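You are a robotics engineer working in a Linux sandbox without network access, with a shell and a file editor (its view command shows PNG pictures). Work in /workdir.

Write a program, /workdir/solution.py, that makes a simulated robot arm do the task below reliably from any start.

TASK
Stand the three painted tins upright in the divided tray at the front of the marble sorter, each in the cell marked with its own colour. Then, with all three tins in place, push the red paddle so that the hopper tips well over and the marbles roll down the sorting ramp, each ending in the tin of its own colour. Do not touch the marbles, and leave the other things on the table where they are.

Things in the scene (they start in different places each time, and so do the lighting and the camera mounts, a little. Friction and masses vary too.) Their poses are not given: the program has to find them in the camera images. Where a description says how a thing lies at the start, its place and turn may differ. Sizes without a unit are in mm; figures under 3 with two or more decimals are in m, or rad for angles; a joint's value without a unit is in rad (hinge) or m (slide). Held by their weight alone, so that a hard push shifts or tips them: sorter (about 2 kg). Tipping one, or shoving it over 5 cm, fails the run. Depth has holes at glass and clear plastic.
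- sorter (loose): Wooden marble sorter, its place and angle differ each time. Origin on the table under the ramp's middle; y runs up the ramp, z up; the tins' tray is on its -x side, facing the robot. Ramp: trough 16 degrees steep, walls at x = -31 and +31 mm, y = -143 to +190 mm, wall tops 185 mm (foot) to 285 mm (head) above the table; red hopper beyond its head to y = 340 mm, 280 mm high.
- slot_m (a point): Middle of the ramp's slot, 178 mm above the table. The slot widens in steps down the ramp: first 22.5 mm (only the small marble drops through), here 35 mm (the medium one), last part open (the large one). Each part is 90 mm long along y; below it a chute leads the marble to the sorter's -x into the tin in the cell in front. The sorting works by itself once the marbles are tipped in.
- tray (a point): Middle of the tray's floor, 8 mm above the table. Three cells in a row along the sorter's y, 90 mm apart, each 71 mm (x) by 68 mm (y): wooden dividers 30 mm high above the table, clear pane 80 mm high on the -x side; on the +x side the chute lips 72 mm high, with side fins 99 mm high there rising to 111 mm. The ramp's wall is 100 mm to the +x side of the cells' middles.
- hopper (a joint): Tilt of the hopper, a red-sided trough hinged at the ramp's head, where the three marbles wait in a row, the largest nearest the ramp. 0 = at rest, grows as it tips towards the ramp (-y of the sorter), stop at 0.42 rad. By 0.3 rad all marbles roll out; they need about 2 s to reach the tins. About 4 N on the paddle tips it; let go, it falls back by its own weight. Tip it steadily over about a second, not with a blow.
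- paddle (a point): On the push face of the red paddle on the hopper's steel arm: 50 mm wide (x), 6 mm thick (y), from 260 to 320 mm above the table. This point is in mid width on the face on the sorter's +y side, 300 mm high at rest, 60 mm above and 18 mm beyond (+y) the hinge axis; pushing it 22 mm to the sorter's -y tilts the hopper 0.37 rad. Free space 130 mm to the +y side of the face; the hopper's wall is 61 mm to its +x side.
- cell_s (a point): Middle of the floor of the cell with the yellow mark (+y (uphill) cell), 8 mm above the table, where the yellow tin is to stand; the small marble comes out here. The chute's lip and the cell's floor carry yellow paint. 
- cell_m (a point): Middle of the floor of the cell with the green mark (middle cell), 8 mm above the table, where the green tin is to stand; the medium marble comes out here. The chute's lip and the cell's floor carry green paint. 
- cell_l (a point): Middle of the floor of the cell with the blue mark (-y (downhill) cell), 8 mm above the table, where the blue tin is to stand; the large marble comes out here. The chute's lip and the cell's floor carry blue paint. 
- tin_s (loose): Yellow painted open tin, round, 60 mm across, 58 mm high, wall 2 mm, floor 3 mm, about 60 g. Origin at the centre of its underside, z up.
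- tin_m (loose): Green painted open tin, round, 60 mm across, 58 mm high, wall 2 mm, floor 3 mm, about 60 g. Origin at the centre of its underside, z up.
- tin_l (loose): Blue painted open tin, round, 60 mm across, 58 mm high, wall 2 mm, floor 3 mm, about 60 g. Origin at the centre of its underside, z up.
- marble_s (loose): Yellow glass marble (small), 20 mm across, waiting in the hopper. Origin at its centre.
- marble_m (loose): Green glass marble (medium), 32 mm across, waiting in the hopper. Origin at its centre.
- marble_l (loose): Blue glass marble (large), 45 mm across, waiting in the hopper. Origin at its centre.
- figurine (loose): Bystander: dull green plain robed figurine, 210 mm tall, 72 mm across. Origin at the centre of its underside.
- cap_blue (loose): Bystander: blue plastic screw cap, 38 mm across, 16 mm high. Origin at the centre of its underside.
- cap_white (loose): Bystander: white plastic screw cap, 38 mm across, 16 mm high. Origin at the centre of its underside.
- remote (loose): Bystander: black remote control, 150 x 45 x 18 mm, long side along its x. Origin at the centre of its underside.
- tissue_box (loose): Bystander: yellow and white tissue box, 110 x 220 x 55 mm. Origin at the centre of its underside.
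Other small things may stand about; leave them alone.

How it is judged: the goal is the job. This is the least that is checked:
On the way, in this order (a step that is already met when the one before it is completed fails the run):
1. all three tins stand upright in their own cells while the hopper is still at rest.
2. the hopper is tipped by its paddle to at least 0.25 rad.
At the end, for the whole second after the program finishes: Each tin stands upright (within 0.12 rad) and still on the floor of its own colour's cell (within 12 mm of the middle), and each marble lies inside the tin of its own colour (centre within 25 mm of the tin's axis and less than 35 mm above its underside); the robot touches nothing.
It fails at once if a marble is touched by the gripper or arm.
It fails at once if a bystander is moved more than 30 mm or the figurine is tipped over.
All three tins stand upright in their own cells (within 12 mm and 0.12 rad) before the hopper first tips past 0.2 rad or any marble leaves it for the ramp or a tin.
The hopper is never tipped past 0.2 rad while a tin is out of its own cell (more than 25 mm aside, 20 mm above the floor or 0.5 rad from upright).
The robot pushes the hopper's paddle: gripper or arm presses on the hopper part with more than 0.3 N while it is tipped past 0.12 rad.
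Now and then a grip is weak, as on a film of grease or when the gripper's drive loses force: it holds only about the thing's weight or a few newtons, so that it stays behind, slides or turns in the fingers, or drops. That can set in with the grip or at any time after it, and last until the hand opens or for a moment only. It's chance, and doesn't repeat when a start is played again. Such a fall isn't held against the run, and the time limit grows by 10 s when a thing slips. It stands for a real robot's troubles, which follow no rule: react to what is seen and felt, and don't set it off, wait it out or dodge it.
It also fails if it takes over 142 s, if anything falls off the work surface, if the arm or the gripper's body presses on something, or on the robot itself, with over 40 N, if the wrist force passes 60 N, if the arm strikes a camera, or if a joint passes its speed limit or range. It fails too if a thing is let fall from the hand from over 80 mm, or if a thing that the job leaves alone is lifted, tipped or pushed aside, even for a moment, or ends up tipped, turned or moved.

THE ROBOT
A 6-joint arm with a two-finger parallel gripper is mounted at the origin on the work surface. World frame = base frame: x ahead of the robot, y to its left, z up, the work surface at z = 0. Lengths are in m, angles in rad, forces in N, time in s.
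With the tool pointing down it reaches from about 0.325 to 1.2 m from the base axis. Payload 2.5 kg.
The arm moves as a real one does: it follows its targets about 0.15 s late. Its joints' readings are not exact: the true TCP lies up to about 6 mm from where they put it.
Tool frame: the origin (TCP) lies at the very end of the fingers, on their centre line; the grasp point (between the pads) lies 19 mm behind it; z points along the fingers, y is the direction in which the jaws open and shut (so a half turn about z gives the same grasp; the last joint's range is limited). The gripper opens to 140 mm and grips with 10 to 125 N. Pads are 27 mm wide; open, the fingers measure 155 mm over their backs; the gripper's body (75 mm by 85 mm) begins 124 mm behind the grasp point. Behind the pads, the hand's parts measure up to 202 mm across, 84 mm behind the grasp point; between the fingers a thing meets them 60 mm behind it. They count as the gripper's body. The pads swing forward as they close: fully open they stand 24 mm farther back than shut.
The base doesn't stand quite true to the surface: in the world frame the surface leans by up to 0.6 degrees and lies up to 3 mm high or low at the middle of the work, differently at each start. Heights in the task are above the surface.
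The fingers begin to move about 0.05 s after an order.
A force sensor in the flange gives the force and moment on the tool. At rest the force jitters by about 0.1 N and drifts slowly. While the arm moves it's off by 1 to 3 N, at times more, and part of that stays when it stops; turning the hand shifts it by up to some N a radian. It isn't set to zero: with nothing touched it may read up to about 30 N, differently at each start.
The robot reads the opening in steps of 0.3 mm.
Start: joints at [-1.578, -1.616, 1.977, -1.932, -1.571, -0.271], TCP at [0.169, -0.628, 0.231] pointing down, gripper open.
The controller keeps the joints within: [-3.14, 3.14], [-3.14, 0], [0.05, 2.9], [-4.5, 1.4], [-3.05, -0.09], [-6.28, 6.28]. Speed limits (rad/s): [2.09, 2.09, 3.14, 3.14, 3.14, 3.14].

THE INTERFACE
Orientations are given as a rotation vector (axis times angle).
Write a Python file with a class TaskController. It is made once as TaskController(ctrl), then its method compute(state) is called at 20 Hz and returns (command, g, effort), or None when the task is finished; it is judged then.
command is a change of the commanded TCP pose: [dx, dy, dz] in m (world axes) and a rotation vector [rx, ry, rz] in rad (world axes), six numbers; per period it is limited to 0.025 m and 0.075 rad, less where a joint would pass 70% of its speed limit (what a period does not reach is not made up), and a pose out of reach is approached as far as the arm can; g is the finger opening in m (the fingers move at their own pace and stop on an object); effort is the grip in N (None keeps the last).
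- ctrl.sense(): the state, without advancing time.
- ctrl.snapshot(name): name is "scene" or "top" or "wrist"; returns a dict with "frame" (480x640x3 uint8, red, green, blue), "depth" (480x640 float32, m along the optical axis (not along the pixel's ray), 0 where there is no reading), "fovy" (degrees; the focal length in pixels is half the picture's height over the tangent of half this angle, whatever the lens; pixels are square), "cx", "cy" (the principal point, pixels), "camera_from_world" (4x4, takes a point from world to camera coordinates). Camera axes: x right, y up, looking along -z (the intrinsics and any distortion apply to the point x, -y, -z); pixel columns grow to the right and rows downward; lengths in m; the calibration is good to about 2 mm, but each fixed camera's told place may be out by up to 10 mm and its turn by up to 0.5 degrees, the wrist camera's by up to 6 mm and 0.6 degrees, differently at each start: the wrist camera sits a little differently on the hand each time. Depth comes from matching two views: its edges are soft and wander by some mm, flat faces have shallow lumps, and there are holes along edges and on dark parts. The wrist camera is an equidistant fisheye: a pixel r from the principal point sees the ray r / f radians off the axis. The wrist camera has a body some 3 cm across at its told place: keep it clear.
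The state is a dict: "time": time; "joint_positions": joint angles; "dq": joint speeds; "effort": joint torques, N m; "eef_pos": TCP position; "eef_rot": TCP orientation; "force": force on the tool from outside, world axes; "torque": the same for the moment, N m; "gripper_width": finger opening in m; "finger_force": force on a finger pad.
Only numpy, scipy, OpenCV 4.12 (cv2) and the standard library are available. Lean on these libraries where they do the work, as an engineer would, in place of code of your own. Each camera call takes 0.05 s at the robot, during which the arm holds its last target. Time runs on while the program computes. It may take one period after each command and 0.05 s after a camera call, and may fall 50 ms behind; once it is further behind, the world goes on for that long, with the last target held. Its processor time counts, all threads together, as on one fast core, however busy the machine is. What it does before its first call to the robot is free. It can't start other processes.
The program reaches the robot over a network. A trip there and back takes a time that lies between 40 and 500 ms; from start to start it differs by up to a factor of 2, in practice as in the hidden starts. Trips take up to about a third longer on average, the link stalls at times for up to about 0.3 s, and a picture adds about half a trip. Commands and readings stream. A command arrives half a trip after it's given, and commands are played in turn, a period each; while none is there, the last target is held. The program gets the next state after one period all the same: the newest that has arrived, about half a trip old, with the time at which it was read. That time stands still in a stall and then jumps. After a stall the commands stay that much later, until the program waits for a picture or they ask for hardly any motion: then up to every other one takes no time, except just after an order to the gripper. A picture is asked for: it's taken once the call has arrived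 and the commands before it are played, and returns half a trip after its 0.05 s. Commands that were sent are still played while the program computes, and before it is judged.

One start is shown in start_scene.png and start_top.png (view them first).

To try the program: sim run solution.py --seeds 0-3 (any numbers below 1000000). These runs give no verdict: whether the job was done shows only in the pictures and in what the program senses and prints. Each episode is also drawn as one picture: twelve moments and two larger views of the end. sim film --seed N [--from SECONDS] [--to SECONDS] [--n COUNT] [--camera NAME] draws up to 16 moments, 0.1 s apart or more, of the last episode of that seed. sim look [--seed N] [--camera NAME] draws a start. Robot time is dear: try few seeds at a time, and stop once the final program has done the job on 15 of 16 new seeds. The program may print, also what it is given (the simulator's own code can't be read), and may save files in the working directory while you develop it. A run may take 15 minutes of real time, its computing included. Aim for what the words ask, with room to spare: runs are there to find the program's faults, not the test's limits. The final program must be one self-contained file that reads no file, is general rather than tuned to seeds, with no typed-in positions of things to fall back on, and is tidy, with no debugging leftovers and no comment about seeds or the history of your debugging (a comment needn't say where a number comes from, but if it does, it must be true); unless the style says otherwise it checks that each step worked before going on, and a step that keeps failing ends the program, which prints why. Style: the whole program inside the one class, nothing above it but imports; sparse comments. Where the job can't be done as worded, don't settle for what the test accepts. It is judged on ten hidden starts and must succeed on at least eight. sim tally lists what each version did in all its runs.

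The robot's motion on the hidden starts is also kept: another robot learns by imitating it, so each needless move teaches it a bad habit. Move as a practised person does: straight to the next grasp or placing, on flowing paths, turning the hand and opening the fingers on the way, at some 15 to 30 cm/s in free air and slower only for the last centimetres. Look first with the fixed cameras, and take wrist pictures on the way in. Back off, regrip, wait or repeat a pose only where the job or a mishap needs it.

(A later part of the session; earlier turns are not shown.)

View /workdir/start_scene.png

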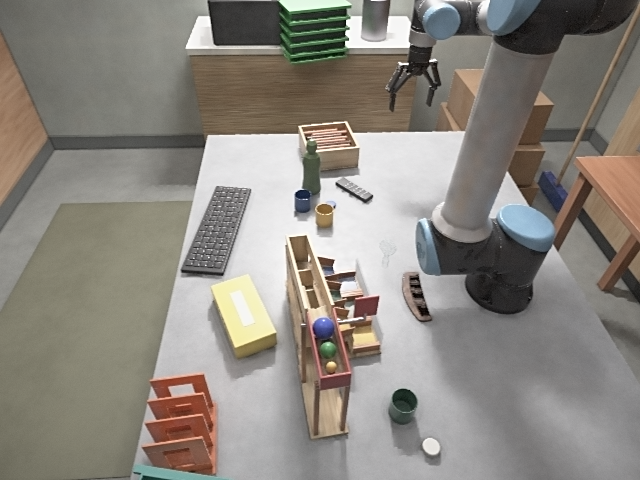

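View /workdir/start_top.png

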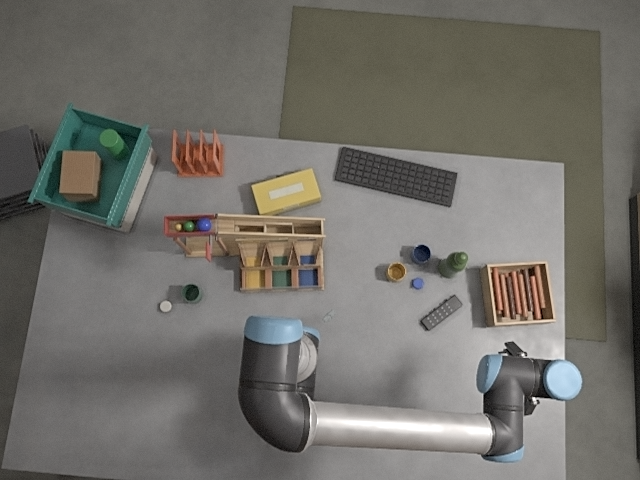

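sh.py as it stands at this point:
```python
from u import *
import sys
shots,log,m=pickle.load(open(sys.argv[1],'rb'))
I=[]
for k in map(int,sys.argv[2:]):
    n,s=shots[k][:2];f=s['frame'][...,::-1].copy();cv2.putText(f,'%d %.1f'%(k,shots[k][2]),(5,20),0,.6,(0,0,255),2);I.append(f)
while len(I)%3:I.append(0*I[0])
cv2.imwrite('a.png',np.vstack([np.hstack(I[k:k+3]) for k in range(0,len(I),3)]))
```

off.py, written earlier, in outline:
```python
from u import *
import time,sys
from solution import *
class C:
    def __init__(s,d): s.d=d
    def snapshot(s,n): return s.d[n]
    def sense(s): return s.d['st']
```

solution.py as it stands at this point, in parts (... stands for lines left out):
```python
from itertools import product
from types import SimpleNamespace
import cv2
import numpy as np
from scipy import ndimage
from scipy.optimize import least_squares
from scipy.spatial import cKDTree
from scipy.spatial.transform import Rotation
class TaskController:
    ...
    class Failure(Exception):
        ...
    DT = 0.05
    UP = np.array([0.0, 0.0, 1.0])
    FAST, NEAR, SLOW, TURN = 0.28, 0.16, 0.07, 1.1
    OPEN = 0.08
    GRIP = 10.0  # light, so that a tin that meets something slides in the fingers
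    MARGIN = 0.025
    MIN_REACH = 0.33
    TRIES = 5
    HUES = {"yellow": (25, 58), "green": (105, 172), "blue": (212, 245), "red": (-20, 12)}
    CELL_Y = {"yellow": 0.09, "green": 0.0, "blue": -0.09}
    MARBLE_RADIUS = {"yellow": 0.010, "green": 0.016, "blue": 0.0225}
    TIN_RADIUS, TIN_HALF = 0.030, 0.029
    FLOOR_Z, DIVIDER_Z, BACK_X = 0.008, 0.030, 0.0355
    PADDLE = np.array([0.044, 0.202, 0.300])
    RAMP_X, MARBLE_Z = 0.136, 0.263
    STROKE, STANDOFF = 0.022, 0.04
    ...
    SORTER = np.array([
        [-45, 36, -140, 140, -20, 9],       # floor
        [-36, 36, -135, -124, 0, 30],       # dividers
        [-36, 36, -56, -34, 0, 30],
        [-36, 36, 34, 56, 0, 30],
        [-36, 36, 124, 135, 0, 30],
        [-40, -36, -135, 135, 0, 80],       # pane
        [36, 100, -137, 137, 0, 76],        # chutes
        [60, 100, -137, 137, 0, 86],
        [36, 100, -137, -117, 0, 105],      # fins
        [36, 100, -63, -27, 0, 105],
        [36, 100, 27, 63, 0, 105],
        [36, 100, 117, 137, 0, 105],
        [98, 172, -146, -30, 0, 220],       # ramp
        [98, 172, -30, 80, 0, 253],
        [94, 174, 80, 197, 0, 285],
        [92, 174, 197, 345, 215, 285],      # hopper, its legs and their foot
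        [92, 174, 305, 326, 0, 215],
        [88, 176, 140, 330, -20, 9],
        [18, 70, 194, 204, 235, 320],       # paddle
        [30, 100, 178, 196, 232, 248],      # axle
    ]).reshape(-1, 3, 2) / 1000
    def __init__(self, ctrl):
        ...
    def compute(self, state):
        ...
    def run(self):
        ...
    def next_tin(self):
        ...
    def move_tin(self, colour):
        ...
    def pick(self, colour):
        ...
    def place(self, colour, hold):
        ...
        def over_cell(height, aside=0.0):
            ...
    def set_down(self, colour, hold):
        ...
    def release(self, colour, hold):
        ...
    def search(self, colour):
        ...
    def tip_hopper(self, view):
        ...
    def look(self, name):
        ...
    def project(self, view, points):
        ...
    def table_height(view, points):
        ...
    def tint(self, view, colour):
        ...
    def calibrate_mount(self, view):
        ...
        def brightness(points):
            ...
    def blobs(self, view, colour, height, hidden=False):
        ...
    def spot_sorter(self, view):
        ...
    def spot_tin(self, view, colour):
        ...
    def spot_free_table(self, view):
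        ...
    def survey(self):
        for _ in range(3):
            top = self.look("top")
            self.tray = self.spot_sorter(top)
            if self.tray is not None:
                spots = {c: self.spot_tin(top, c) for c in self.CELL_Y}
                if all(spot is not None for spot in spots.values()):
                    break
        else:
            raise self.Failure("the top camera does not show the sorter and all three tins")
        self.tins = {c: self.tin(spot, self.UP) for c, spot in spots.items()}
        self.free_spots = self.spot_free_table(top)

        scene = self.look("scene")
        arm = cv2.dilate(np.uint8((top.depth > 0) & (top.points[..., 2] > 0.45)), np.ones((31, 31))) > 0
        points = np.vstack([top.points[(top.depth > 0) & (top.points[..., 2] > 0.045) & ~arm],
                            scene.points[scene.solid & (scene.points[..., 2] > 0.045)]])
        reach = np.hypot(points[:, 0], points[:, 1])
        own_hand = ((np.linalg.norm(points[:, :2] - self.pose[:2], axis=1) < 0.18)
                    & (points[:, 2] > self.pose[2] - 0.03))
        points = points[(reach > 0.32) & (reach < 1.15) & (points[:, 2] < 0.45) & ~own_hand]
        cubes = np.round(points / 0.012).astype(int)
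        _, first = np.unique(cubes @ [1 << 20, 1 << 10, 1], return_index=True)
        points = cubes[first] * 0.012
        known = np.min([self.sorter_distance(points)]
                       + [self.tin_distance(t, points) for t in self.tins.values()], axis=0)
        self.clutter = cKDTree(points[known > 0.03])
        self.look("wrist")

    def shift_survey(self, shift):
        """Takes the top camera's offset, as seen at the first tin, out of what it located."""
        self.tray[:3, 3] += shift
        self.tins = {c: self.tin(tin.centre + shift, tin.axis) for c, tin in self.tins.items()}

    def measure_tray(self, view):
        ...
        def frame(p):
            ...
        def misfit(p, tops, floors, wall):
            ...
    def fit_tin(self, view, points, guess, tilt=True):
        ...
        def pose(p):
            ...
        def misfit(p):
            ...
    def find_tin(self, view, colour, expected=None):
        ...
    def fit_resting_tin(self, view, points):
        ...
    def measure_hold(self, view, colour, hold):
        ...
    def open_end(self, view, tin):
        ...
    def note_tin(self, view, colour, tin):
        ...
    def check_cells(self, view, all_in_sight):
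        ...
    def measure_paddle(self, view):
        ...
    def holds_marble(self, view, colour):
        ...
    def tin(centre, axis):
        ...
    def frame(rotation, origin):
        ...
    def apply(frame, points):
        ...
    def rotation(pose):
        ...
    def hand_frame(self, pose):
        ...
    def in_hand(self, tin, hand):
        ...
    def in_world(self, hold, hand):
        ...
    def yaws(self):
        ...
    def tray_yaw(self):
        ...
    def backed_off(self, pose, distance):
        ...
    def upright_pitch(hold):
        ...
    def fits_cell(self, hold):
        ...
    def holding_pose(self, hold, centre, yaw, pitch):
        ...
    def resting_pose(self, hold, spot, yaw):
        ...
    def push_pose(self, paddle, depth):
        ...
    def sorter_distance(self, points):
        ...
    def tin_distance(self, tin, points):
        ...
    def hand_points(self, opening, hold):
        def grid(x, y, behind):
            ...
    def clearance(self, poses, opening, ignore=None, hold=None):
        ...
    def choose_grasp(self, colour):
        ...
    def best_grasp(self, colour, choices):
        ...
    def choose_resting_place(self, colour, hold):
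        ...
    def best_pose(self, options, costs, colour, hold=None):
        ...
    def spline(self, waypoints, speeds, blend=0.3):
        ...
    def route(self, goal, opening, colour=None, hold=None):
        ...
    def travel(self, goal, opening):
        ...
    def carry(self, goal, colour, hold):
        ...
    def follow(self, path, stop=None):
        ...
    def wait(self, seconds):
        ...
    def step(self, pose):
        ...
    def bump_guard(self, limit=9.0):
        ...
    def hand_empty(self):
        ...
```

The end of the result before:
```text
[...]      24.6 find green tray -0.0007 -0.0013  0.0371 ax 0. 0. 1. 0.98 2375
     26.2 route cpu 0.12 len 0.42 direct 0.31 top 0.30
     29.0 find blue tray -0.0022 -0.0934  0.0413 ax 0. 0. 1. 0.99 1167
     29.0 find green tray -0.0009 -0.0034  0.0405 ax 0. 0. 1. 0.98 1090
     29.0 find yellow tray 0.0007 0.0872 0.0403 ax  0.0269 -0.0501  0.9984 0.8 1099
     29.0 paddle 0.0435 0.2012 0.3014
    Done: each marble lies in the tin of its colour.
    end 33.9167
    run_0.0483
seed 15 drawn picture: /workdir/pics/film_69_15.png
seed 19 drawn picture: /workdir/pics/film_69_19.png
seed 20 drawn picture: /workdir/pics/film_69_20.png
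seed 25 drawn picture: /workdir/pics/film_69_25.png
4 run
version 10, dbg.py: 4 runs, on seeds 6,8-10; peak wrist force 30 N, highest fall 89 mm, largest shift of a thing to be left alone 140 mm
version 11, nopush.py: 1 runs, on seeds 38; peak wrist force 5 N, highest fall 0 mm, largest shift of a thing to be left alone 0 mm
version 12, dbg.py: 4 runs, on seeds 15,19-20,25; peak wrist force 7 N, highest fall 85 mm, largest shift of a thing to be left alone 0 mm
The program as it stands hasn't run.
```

```bash
cd /workdir; sim tally | tail -10; python3 - <<'E'
import cv2,numpy as np,pickle
R=[]
for s in (6,8,9,10):
    f=cv2.imread(f'pics/film_36_{s}.png')[675:,600:]
    a=cv2.resize(pickle.load(open(f'data/s{s}.pkl','rb'))['top']['frame'][...,::-1],(600,450))
    R.append(np.vstack([a[100:380,80:540],f[100:380,80:540]]))
cv2.imwrite('a.png',np.hstack(R))
E
```

View /workdir/a.png

View /workdir/pics/film_69_19.png

```text
version 4, dbg.py: 1 runs, on seeds 0; peak wrist force 13 N, highest fall 71 mm, largest shift of a thing to be left alone 3 mm
version 5, dbg.py: 3 runs, on seeds 0-2; peak wrist force 8 N, highest fall 81 mm, largest shift of a thing to be left alone 0 mm
version 6, dbg.py: 3 runs, on seeds 3-5; peak wrist force 60 N, highest fall 72 mm, largest shift of a thing to be left alone 133 mm
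version 7, dbg.py: 3 runs, on seeds 3-5; peak wrist force 40 N, highest fall 79 mm, largest shift of a thing to be left alone 145 mm
version 8, dbg.py: 4 runs, on seeds 4-7; peak wrist force 55 N, highest fall 86 mm, largest shift of a thing to be left alone 0 mm
version 9, fuse.py: 3 runs, on seeds 7-9; peak wrist force 30 N, highest fall 0 mm, largest shift of a thing to be left alone 0 mm
version 10, dbg.py: 4 runs, on seeds 6,8-10; peak wrist force 30 N, highest fall 89 mm, largest shift of a thing to be left alone 140 mm
version 11, nopush.py: 1 runs, on seeds 38; peak wrist force 5 N, highest fall 0 mm, largest shift of a thing to be left alone 0 mm
version 12, dbg.py: 4 runs, on seeds 15,19-20,25; peak wrist force 7 N, highest fall 85 mm, largest shift of a thing to be left alone 0 mm
The program as it stands hasn't run.
```

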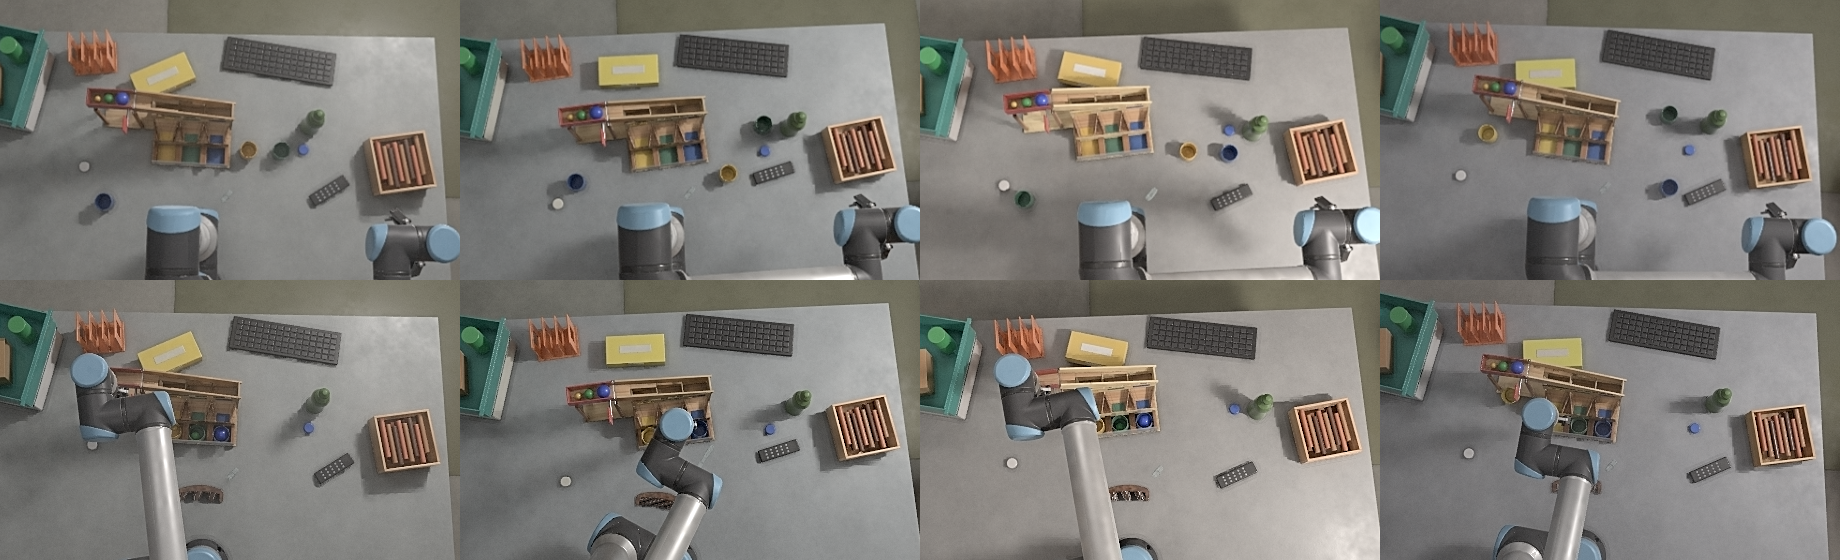

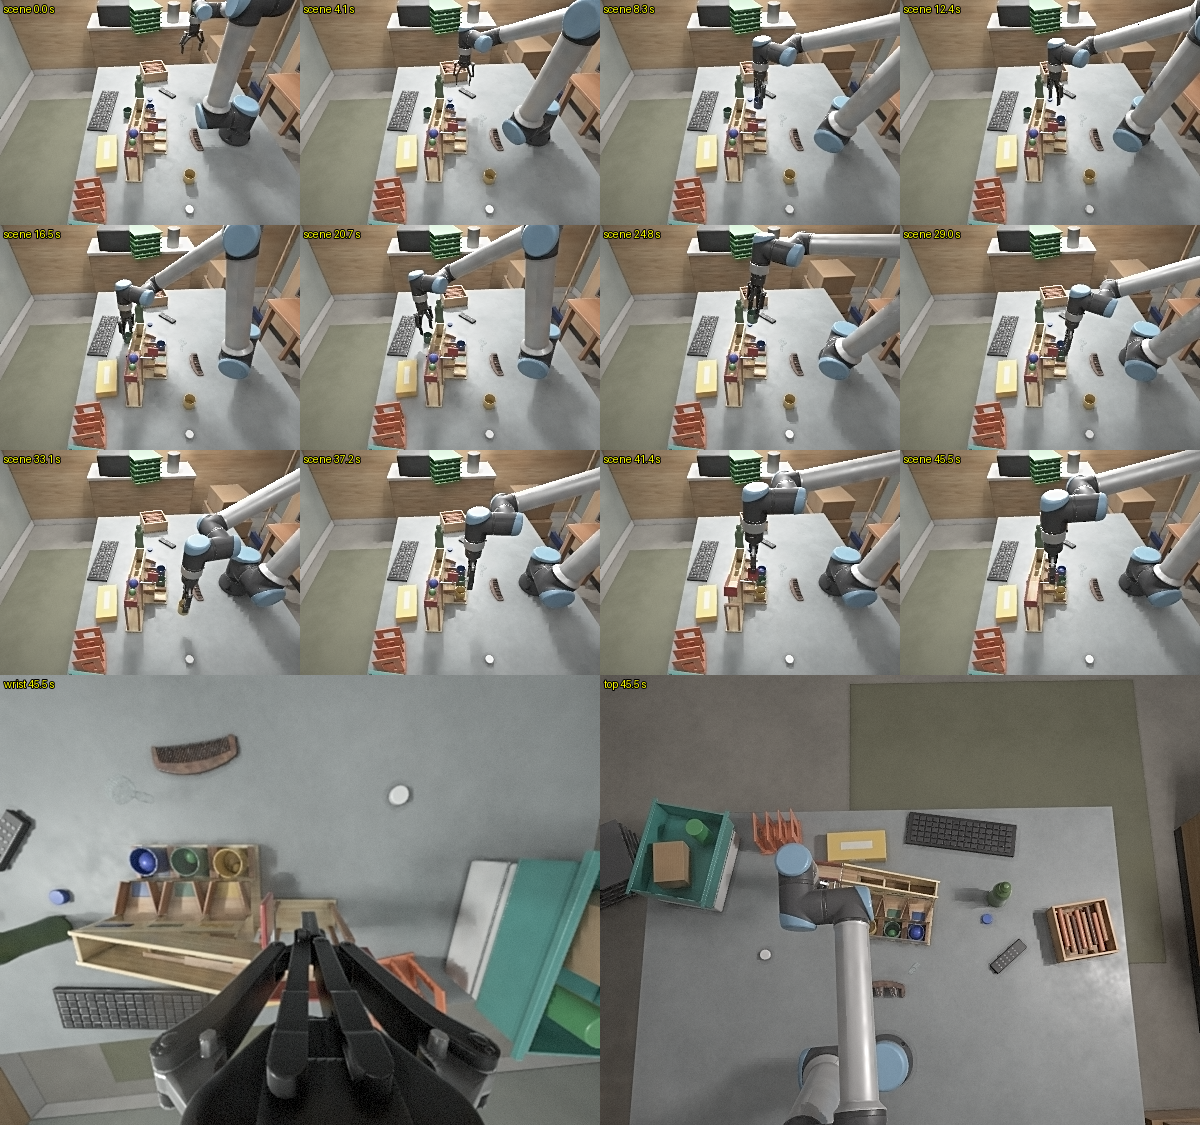

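```bash
cd /workdir; python3 sh.py data/run_0.0367.pkl 3 4 5 6 8 9 10 11 12
```

View /workdir/a.png

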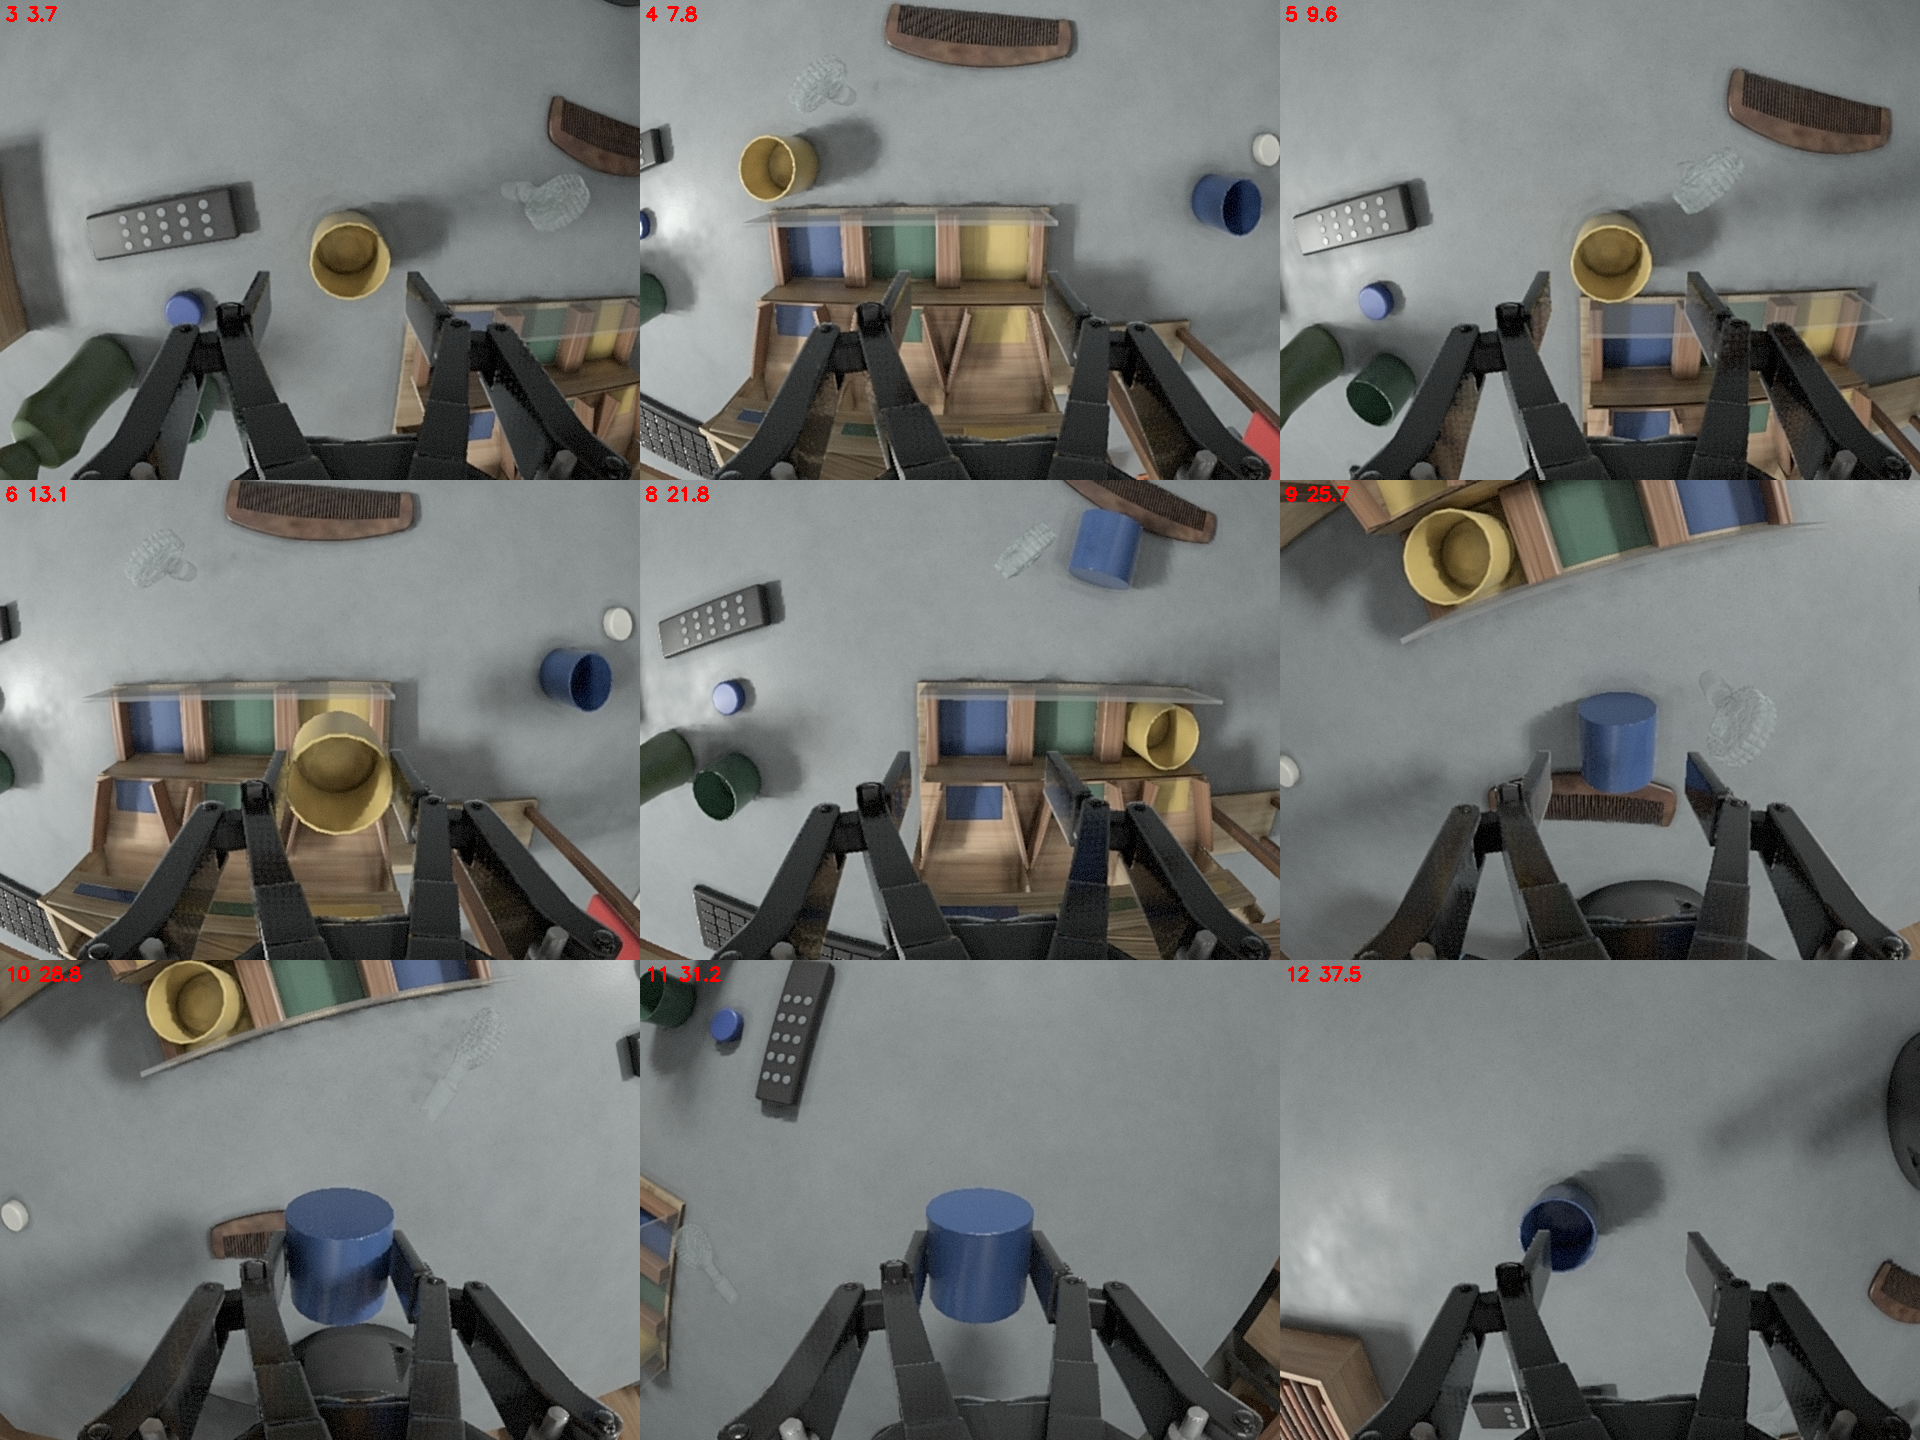

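```bash
cd /workdir; python3 - <<'E'
from off import *
R=[]
for i in (1,8,15,20,33,37):
    d=load(i);c=TaskController(C(d));r=[]
    for n in('top','scene'):
        v=c.look(n);u,w=c.project(v,np.array([.3,-.08,.05])).astype(int);W=np.s_[w-40:w+40,u-40:u+40]
        r+=[v.frame[W][...,::-1],hcol(v.points[W][...,2],-.02,.15,v.depth[W]>0)]
    R.append(np.vstack(r))
cv2.imwrite('a.png',cv2.resize(np.hstack(R),None,fx=3.5,fy=3.5,interpolation=cv2.INTER_NEAREST))
E
```

View /workdir/a.png

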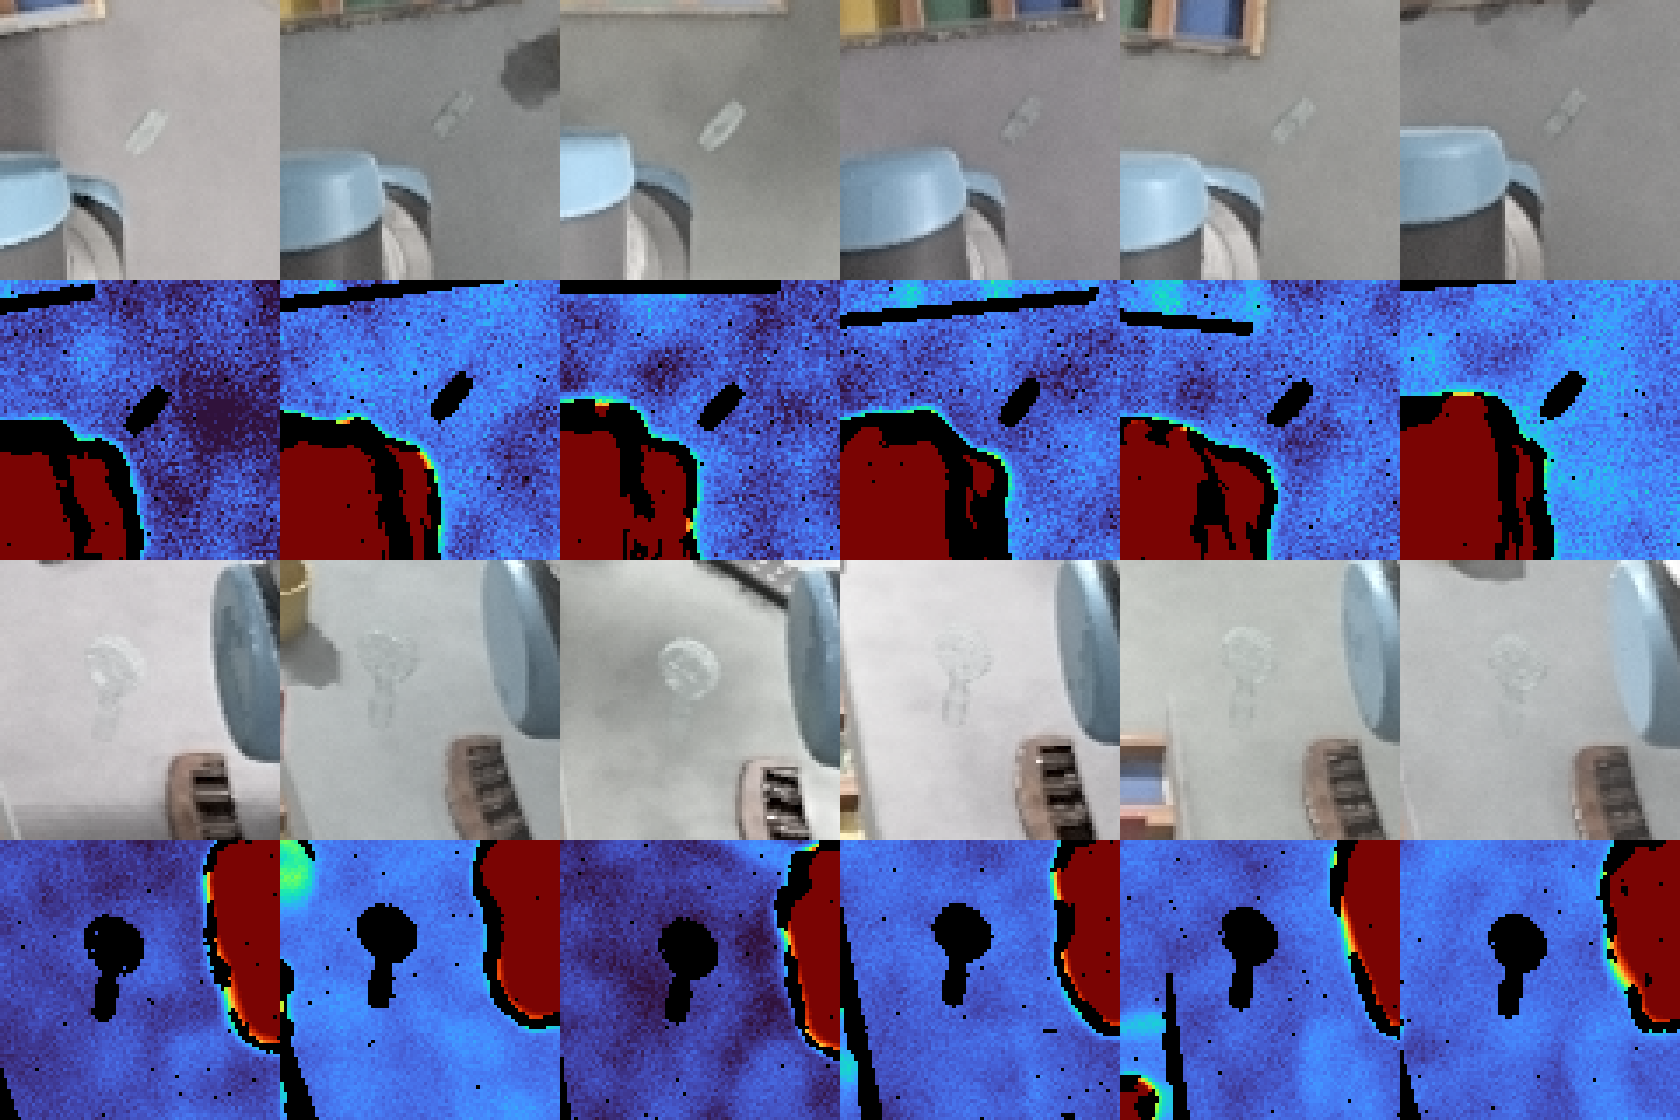

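```bash
cd /workdir; python3 - <<'E'
s=open('solution.py').read()
def rep(a,b):
    global s
    assert s.count(a)==1,a
    s=s.replace(a,b)
def sub(a,b,new):
    global s
    i=s.index(a);j=s.index(b,i);s=s[:i]+new+s[j:]
sub("        scene = self.look(\"scene\")","    def shift_survey",'''        self.clutter = self.spot_clutter(top, self.look("scene"))
        self.look("wrist")  # the first wrist picture calibrates the camera's mount

    def spot_clutter(self, top, scene):
        """A tree of points on everything else that stands high enough to be in the hand's way."""
        arm = cv2.dilate(np.uint8((top.depth > 0) & (top.points[..., 2] > 0.45)), np.ones((31, 31))) > 0
        points = np.vstack([top.points[(top.depth > 0) & (top.points[..., 2] > 0.045) & ~arm],
                            scene.points[scene.solid & (scene.points[..., 2] > 0.045)]])
        reach = np.hypot(points[:, 0], points[:, 1])
        own_hand = ((np.linalg.norm(points[:, :2] - self.pose[:2], axis=1) < 0.18)
                    & (points[:, 2] > self.pose[2] - 0.03))
        points = np.vstack([points[(reach > 0.32) & (reach < 1.15) & (points[:, 2] < 0.45) & ~own_hand],
                            self.spot_glass(top, scene)])
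        cubes = np.round(points / 0.012).astype(int)
        _, first = np.unique(cubes @ [1 << 20, 1 << 10, 1], return_index=True)
        points = cubes[first] * 0.012
        known = np.min([self.sorter_distance(points)]
                       + [self.tin_distance(t, points) for t in self.tins.values()], axis=0)
        return cKDTree(points[known > 0.03])

    def spot_glass(self, top, scene):
        """Points on clear things: where both cameras have a hole in their depth of the bare table."""
        def holes(view):
            raised = np.uint8((view.depth > 0) & (np.abs(view.points[..., 2]) > 0.05))
            gaps = cv2.morphologyEx(np.uint8(view.depth == 0), cv2.MORPH_OPEN, np.ones((4, 4)))
            return (gaps > 0) & (cv2.dilate(raised, np.ones((17, 17))) == 0)

        rays, origin = top.rays[holes(top)], top.camera[:3, 3]
        levels = np.arange(0.01, 0.25, 0.01)[:, None, None]
        points = (origin + rays * (levels - origin[2]) / rays[:, 2:]).reshape(-1, 3)
        u, v = self.project(scene, points).T
        seen = cv2.dilate(np.uint8(holes(scene)), np.ones((11, 11)))
        return points[ndimage.map_coordinates(seen, [v, u], order=0) > 0]

''')
rep("        self.free_spots = self.spot_free_table(top)\n\n","        self.free_spots = self.spot_free_table(top)\n")
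open('solution.py','w').write(s)
E
cat > t12.py <<'E'
from off import *
np.set_printoptions(precision=3,suppress=True,linewidth=200)
for i in range(40):
    c,d=make(i);g=c.spot_glass(c.look('top'),c.look('scene'))
    g=g[np.min([c.sorter_distance(g)]+[c.tin_distance(t,g) for t in c.tins.values()],axis=0)>.03]
    m=np.linalg.norm(g[:,:2]-[.3,-.09],axis=1)<.07
    print(i,m.sum(),*((g[m].min(0),g[m].max(0)) if m.any() else ()),'other',(~m).sum(),*((g[~m].min(0),g[~m].max(0)) if (~m).any() else ()))
E
python3 t12.py; OMP_NUM_THREADS=1 python3 t9.py 2>&1| cut -c1-170
```

```text
0 0 other 0
1 907 [ 0.289 -0.103  0.01 ] [ 0.332 -0.066  0.13 ] other 872 [0.369 0.012 0.16 ] [0.462 0.311 0.24 ]
2 752 [ 0.304 -0.122  0.01 ] [ 0.348 -0.087  0.12 ] other 53 [0.85  0.244 0.16 ] [0.881 0.274 0.24 ]
3 809 [ 0.294 -0.135  0.01 ] [ 0.339 -0.099  0.12 ] other 16 [ 0.461 -0.004  0.11 ] [0.465 0.101 0.11 ]
4 1091 [ 0.286 -0.124  0.01 ] [ 0.331 -0.084  0.14 ] other 1677 [ 0.348 -0.024  0.11 ] [0.377 0.226 0.24 ]
5 1056 [ 0.292 -0.126  0.01 ] [ 0.338 -0.087  0.14 ] other 958 [ 0.374 -0.04   0.11 ] [0.413 0.167 0.24 ]
6 944 [ 0.297 -0.132  0.01 ] [ 0.338 -0.096  0.13 ] other 62 [0.4  0.03 0.22] [0.407 0.128 0.24 ]
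7 915 [ 0.294 -0.126  0.01 ] [ 0.34  -0.092  0.13 ] other 0
8 942 [ 0.297 -0.13   0.01 ] [ 0.338 -0.091  0.13 ] other 548 [ 0.383 -0.124  0.11 ] [0.427 0.075 0.24 ]
9 929 [ 0.306 -0.12   0.01 ] [ 0.347 -0.082  0.14 ] other 588 [ 0.451 -0.05   0.11 ] [0.48  0.148 0.16 ]
10 801 [ 0.296 -0.121  0.01 ] [ 0.337 -0.082  0.14 ] other 13 [ 0.846 -0.249  0.17 ] [ 0.861 -0.239  0.21 ]
11 927 [ 0.28  -0.126  0.01 ] [ 0.323 -0.089  0.13 ] other 628 [ 0.367 -0.032  0.18 ] [0.391 0.112 0.24 ]
12 892 [ 0.298 -0.114  0.01 ] [ 0.343 -0.078  0.14 ] other 0
13 980 [ 0.307 -0.117  0.01 ] [ 0.349 -0.081  0.15 ] other 1311 [ 0.43  -0.001  0.11 ] [0.454 0.176 0.2  ]
14 927 [ 0.292 -0.117  0.01 ] [ 0.337 -0.08   0.13 ] other 2 [ 0.471 -0.067  0.11 ] [ 0.471 -0.064  0.11 ]
15 941 [ 0.29  -0.116  0.01 ] [ 0.337 -0.08   0.13 ] other 202 [ 0.391 -0.081  0.11 ] [0.427 0.106 0.24 ]
16 787 [ 0.292 -0.138  0.01 ] [ 0.335 -0.099  0.11 ] other 23 [ 0.388 -0.081  0.11 ] [0.421 0.051 0.24 ]
17 754 [ 0.288 -0.114  0.01 ] [ 0.325 -0.079  0.13 ] other 479 [ 0.383 -0.017  0.18 ] [0.483 0.242 0.24 ]
18 973 [ 0.296 -0.118  0.01 ] [ 0.341 -0.08   0.13 ] other 0
19 1055 [ 0.301 -0.11   0.01 ] [ 0.345 -0.075  0.15 ] other 546 [ 0.414 -0.044  0.11 ] [0.434 0.09  0.19 ]
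20 968 [ 0.29  -0.141  0.01 ] [ 0.335 -0.098  0.13 ] other 313 [ 0.376 -0.136  0.11 ] [0.407 0.058 0.24 ]
21 1130 [ 0.306 -0.113  0.01 ] [ 0.348 -0.072  0.16 ] other 642 [ 0.439 -0.088  0.11 ] [0.467 0.134 0.17 ]
22 890 [ 0.291 -0.126  0.01 ] [ 0.334 -0.09   0.13 ] other 357 [ 0.409 -0.088  0.11 ] [0.428 0.099 0.14 ]
23 760 [ 0.292 -0.131  0.01 ] [ 0.336 -0.095  0.13 ] other 0
24 1012 [ 0.285 -0.109  0.01 ] [ 0.33  -0.073  0.14 ] other 0
25 884 [ 0.283 -0.128  0.01 ] [ 0.329 -0.091  0.14 ] other 92 [ 0.418 -0.115  0.11 ] [0.431 0.039 0.13 ]
26 809 [ 0.283 -0.121  0.01 ] [ 0.325 -0.084  0.11 ] other 0
27 831 [ 0.301 -0.137  0.01 ] [ 0.347 -0.1    0.12 ] other 683 [ 0.375 -0.087  0.11 ] [0.405 0.09  0.24 ]
28 983 [ 0.29  -0.113  0.01 ] [ 0.337 -0.077  0.13 ] other 0
29 1078 [ 0.292 -0.124  0.01 ] [ 0.337 -0.084  0.14 ] other 1383 [ 0.367 -0.051  0.12 ] [0.39 0.14 0.24]
30 943 [ 0.286 -0.127  0.01 ] [ 0.329 -0.091  0.13 ] other 0
31 771 [ 0.307 -0.118  0.01 ] [ 0.353 -0.084  0.15 ] other 913 [ 0.48  -0.843  0.01 ] [0.942 0.093 0.24 ]
32 1233 [ 0.289 -0.103  0.01 ] [ 0.335 -0.066  0.16 ] other 587 [ 0.408 -0.119  0.11 ] [0.43  0.085 0.15 ]
33 1036 [ 0.293 -0.125  0.01 ] [ 0.336 -0.088  0.14 ] other 1459 [ 0.366 -0.033  0.11 ] [0.403 0.181 0.24 ]
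34 991 [ 0.294 -0.135  0.01 ] [ 0.34  -0.096  0.13 ] other 16 [ 0.398 -0.106  0.11 ] [0.438 0.079 0.24 ]
35 1207 [ 0.293 -0.122  0.01 ] [ 0.339 -0.087  0.15 ] other 250 [ 0.442 -0.633  0.09 ] [0.9   0.114 0.2  ]
36 913 [ 0.289 -0.129  0.01 ] [ 0.334 -0.092  0.13 ] other 664 [ 0.372 -0.01   0.11 ] [0.403 0.162 0.24 ]
37 1063 [ 0.299 -0.123  0.01 ] [ 0.344 -0.083  0.14 ] other 209 [ 0.395 -0.101  0.11 ] [0.439 0.11  0.24 ]
38 1136 [ 0.299 -0.115  0.01 ] [ 0.343 -0.076  0.16 ] other 1231 [ 0.477 -0.184  0.11 ] [0.502 0.017 0.18 ]
39 881 [ 0.295 -0.132  0.01 ] [ 0.341 -0.097  0.13 ] other 33 [ 0.451 -0.015  0.11 ] [0.457 0.054 0.12 ]
0 [ 3.6 -1.2  1.5] 0.37/0.23/54 0.56/0.18/28 0.28/0.12/39 0.37/0.15/26 0.53/0.15/46 0.41/0.18/26 0.64/0.39/38
1 [2.1 4.5 1.5] 0.41/0.23/54 0.58/0.18/29 0.85/0.37/34!0.2 0.95/0.40/31!0.3 0.31/0.12/38 0.57/0.22/30 0.44/0.30/34
2 [ 4.8 -0.6 -0.9] 0.42/0.23/48 0.48/0.17/28!0.3 0.33/0.15/34 0.54/0.18/40 0.22/0.12/33 0.30/0.15/24 0.50/0.30/25
3 [0.6 0.  2.1] 0.40/0.23/54 0.54/0.17/28 0.30/0.15/39 0.44/0.22/23 0.30/0.12/35 0.25/0.17/23 0.64/0.39/38
4 [-0.9  0.  -4.2] 0.39/0.23/54 0.82/0.32/24!0.3 0.41/0.21/32 0.75/0.32/18!0.3 0.31/0.15/40 0.50/0.18/28 0.44/0.30/36
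5 [-4.5 -0.6 -2.1] 0.43/0.23/54 0.34/0.17/26 0.43/0.12/48 0.65/0.23/29 0.41/0.22/22 0.70/0.32/19!0.2 0.60/0.42/29
6 [ 0.6 -1.8  3.9] 0.47/0.23/51 0.42/0.18/26 0.30/0.15/32 0.45/0.22/26 0.59/0.29/48 0.84/0.32/33!0.3 0.64/0.39/38
7 [0.6 1.5 2.1] 0.46/0.23/54 0.47/0.18/28 0.29/0.12/37 0.25/0.15/26 0.52/0.15/27 0.37/0.18/26 0.64/0.39/38
8 [1.8 2.1 1.8] 0.45/0.23/54 0.43/0.18/26 0.65/0.29/35!0.2 0.77/0.31/33!0.3 0.37/0.12/48 0.46/0.18/26 0.60/0.42/29
9 [-0.3 -2.1  1.5] 0.40/0.23/49 0.43/0.17/24 0.26/0.12/38 0.52/0.23/27 0.44/0.21/52 0.64/0.25/30 0.55/0.35/27
10 [ 3.6  4.2 -3.3] 0.36/0.23/54 0.39/0.17/26 0.41/0.15/29 0.54/0.22/27 0.40/0.12/30 0.41/0.15/28 0.43/0.30/36
11 [ 5.1 -2.1 -2.1] 0.30/0.23/54 0.53/0.18/28 0.31/0.16/26 0.44/0.22/24 0.59/0.29/54 0.84/0.32/33!0.3 0.64/0.39/38
12 [-1.8  1.2  4.2] 0.46/0.23/54 0.44/0.15/22 0.41/0.12/54 0.55/0.15/30 0.34/0.12/29 0.49/0.22/28 0.50/0.30/25
13 [ 0.  -3.   2.4] 0.46/0.23/54 0.52/0.18/17 0.52/0.29/53 0.65/0.31/40!0.2 0.42/0.12/40 0.60/0.24/23 0.60/0.42/29
14 [ 2.4 -0.6  0.6] 0.49/0.23/41 0.39/0.18/27 0.23/0.12/23 0.44/0.18/31 0.26/0.12/25 0.42/0.15/25 0.48/0.30/25
15 [-0.3  6.   3.9] 0.33/0.23/54 0.38/0.15/24 0.24/0.12/36 0.48/0.23/27 0.63/0.29/54 0.65/0.31/33 0.60/0.42/29
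16 [3.3 1.2 3.3] 0.30/0.23/54 0.35/0.15/23 0.32/0.15/34 0.74/0.32/27!0.2 0.72/0.29/54 0.70/0.31/36 0.60/0.42/29
17 [-0.9 -1.2 -1.8] 0.32/0.23/54 0.55/0.18/28 0.34/0.15/39 0.45/0.18/27 0.58/0.29/51 0.82/0.32/32!0.3 0.64/0.39/38
18 [ 3.9 -0.3  3.9] 0.39/0.23/54 0.52/0.18/25 0.38/0.12/36 0.48/0.17/26 0.37/0.15/26 0.56/0.18/27 0.44/0.30/36
19 [ 1.5  3.6 -0.3] 0.54/0.23/52 0.26/0.17/21 0.43/0.12/41 0.71/0.32/31!0.2 0.63/0.29/54 0.52/0.25/20 0.55/0.42/33
20 [0.6 0.  1.5] 0.32/0.23/49 0.47/0.18/29 0.31/0.12/40 0.52/0.18/16 0.77/0.29/46!0.2 0.86/0.32/28!0.3 0.60/0.42/29
21 [-1.8 -0.3  1.2] 0.44/0.23/54 0.46/0.18/26 0.33/0.15/28 0.52/0.24/13 0.42/0.21/34 0.70/0.25/35!0.2 0.64/0.39/38
22 [ 1.2 -0.6 -1.2] 0.37/0.23/54 0.34/0.15/23 0.27/0.15/41 0.43/0.22/20 0.50/0.21/33 0.75/0.39/23!0.2 0.44/0.30/36
23 [ 2.7 -1.2  3.9] 0.31/0.23/54 0.49/0.18/30 0.34/0.12/35 0.28/0.15/24 0.54/0.21/38 0.35/0.18/26 0.64/0.39/38
24 [-4.8  5.1 -2.1] 0.41/0.23/54 0.34/0.17/24 0.27/0.15/30 0.50/0.17/25 0.33/0.12/41 0.43/0.15/29 0.50/0.30/25
25 [1.8 4.8 1.2] 0.34/0.23/54 0.31/0.15/22 0.24/0.15/41 0.34/0.17/10 0.60/0.21/54 0.53/0.23/24 0.44/0.30/36
26 [5.4 2.1 0.9] 0.45/0.23/54 0.30/0.15/26 0.34/0.15/27 0.50/0.22/31 0.41/0.12/54 0.57/0.15/28 0.64/0.39/38
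27 [-0.3 -3.9 -2.1] 0.36/0.23/54 0.55/0.23/34 0.67/0.29/41!0.2 0.73/0.31/32!0.2 0.42/0.12/48 0.56/0.23/17 0.61/0.42/29
28 [-2.7  2.4 -2.7] 0.47/0.23/54 0.40/0.18/27 0.38/0.12/38 0.32/0.17/26 0.62/0.21/31 0.82/0.31/61!0.2 0.44/0.30/36
29 [2.7 0.  2.7] 0.36/0.23/54 0.46/0.18/29 0.61/0.29/35 0.62/0.32/22 0.52/0.15/30 0.63/0.23/28 0.49/0.34/34
30 [ 2.4  1.2 -2.1] 0.53/0.23/31 0.37/0.18/26 0.20/0.12/36 0.31/0.17/22 0.28/0.12/39 0.22/0.15/23 0.44/0.30/36
31 [-2.4 -4.2  0.9] 0.40/0.23/54 0.56/0.23/26 0.75/0.37/54!0.2 0.59/0.25/26 0.44/0.12/32 0.32/0.17/21 0.64/0.39/38
32 [0.  1.8 2.1] 0.41/0.23/54 0.41/0.18/24 0.43/0.15/24 0.37/0.18/25 0.60/0.21/32 0.57/0.25/23 0.49/0.34/34
33 [-5.4  0.6 -0.6] 0.33/0.23/54 0.50/0.18/27 0.62/0.29/31 0.66/0.39/27 0.63/0.16/24 0.54/0.18/21 0.60/0.42/29
34 [3.6 2.1 1.2] 0.37/0.23/54 0.41/0.15/24 0.65/0.29/44 0.72/0.31/32 0.37/0.12/38 0.56/0.18/24 0.55/0.42/33
35 [ 3.9 -0.9 -4.2] 0.41/0.23/54 0.52/0.18/27 0.35/0.15/30 0.51/0.15/38 0.39/0.20/37 0.47/0.22/28 0.50/0.30/25
36 [-0.6 -2.1 -3. ] 0.39/0.23/45 0.47/0.18/29 0.31/0.15/40 0.50/0.18/25 0.68/0.37/28!0.2 0.84/0.40/24!0.3 0.60/0.42/29
37 [ 1.2  1.5 -3.6] 0.33/0.23/54 0.60/0.24/29 0.66/0.37/30 0.57/0.31/27!0.2 0.42/0.15/38 0.35/0.18/27 0.64/0.39/38
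38 [3.  0.  3.6] 0.31/0.23/54 0.62/0.18/29 0.43/0.22/31 0.23/0.18/23 0.80/0.29/54!0.2 0.72/0.25/29!0.2 0.60/0.42/29
39 [-2.4 -1.8  0.3] 0.39/0.23/54 0.28/0.15/23 0.34/0.15/42 0.44/0.18/25 0.52/0.16/53 0.49/0.23/19 0.44/0.30/36
```

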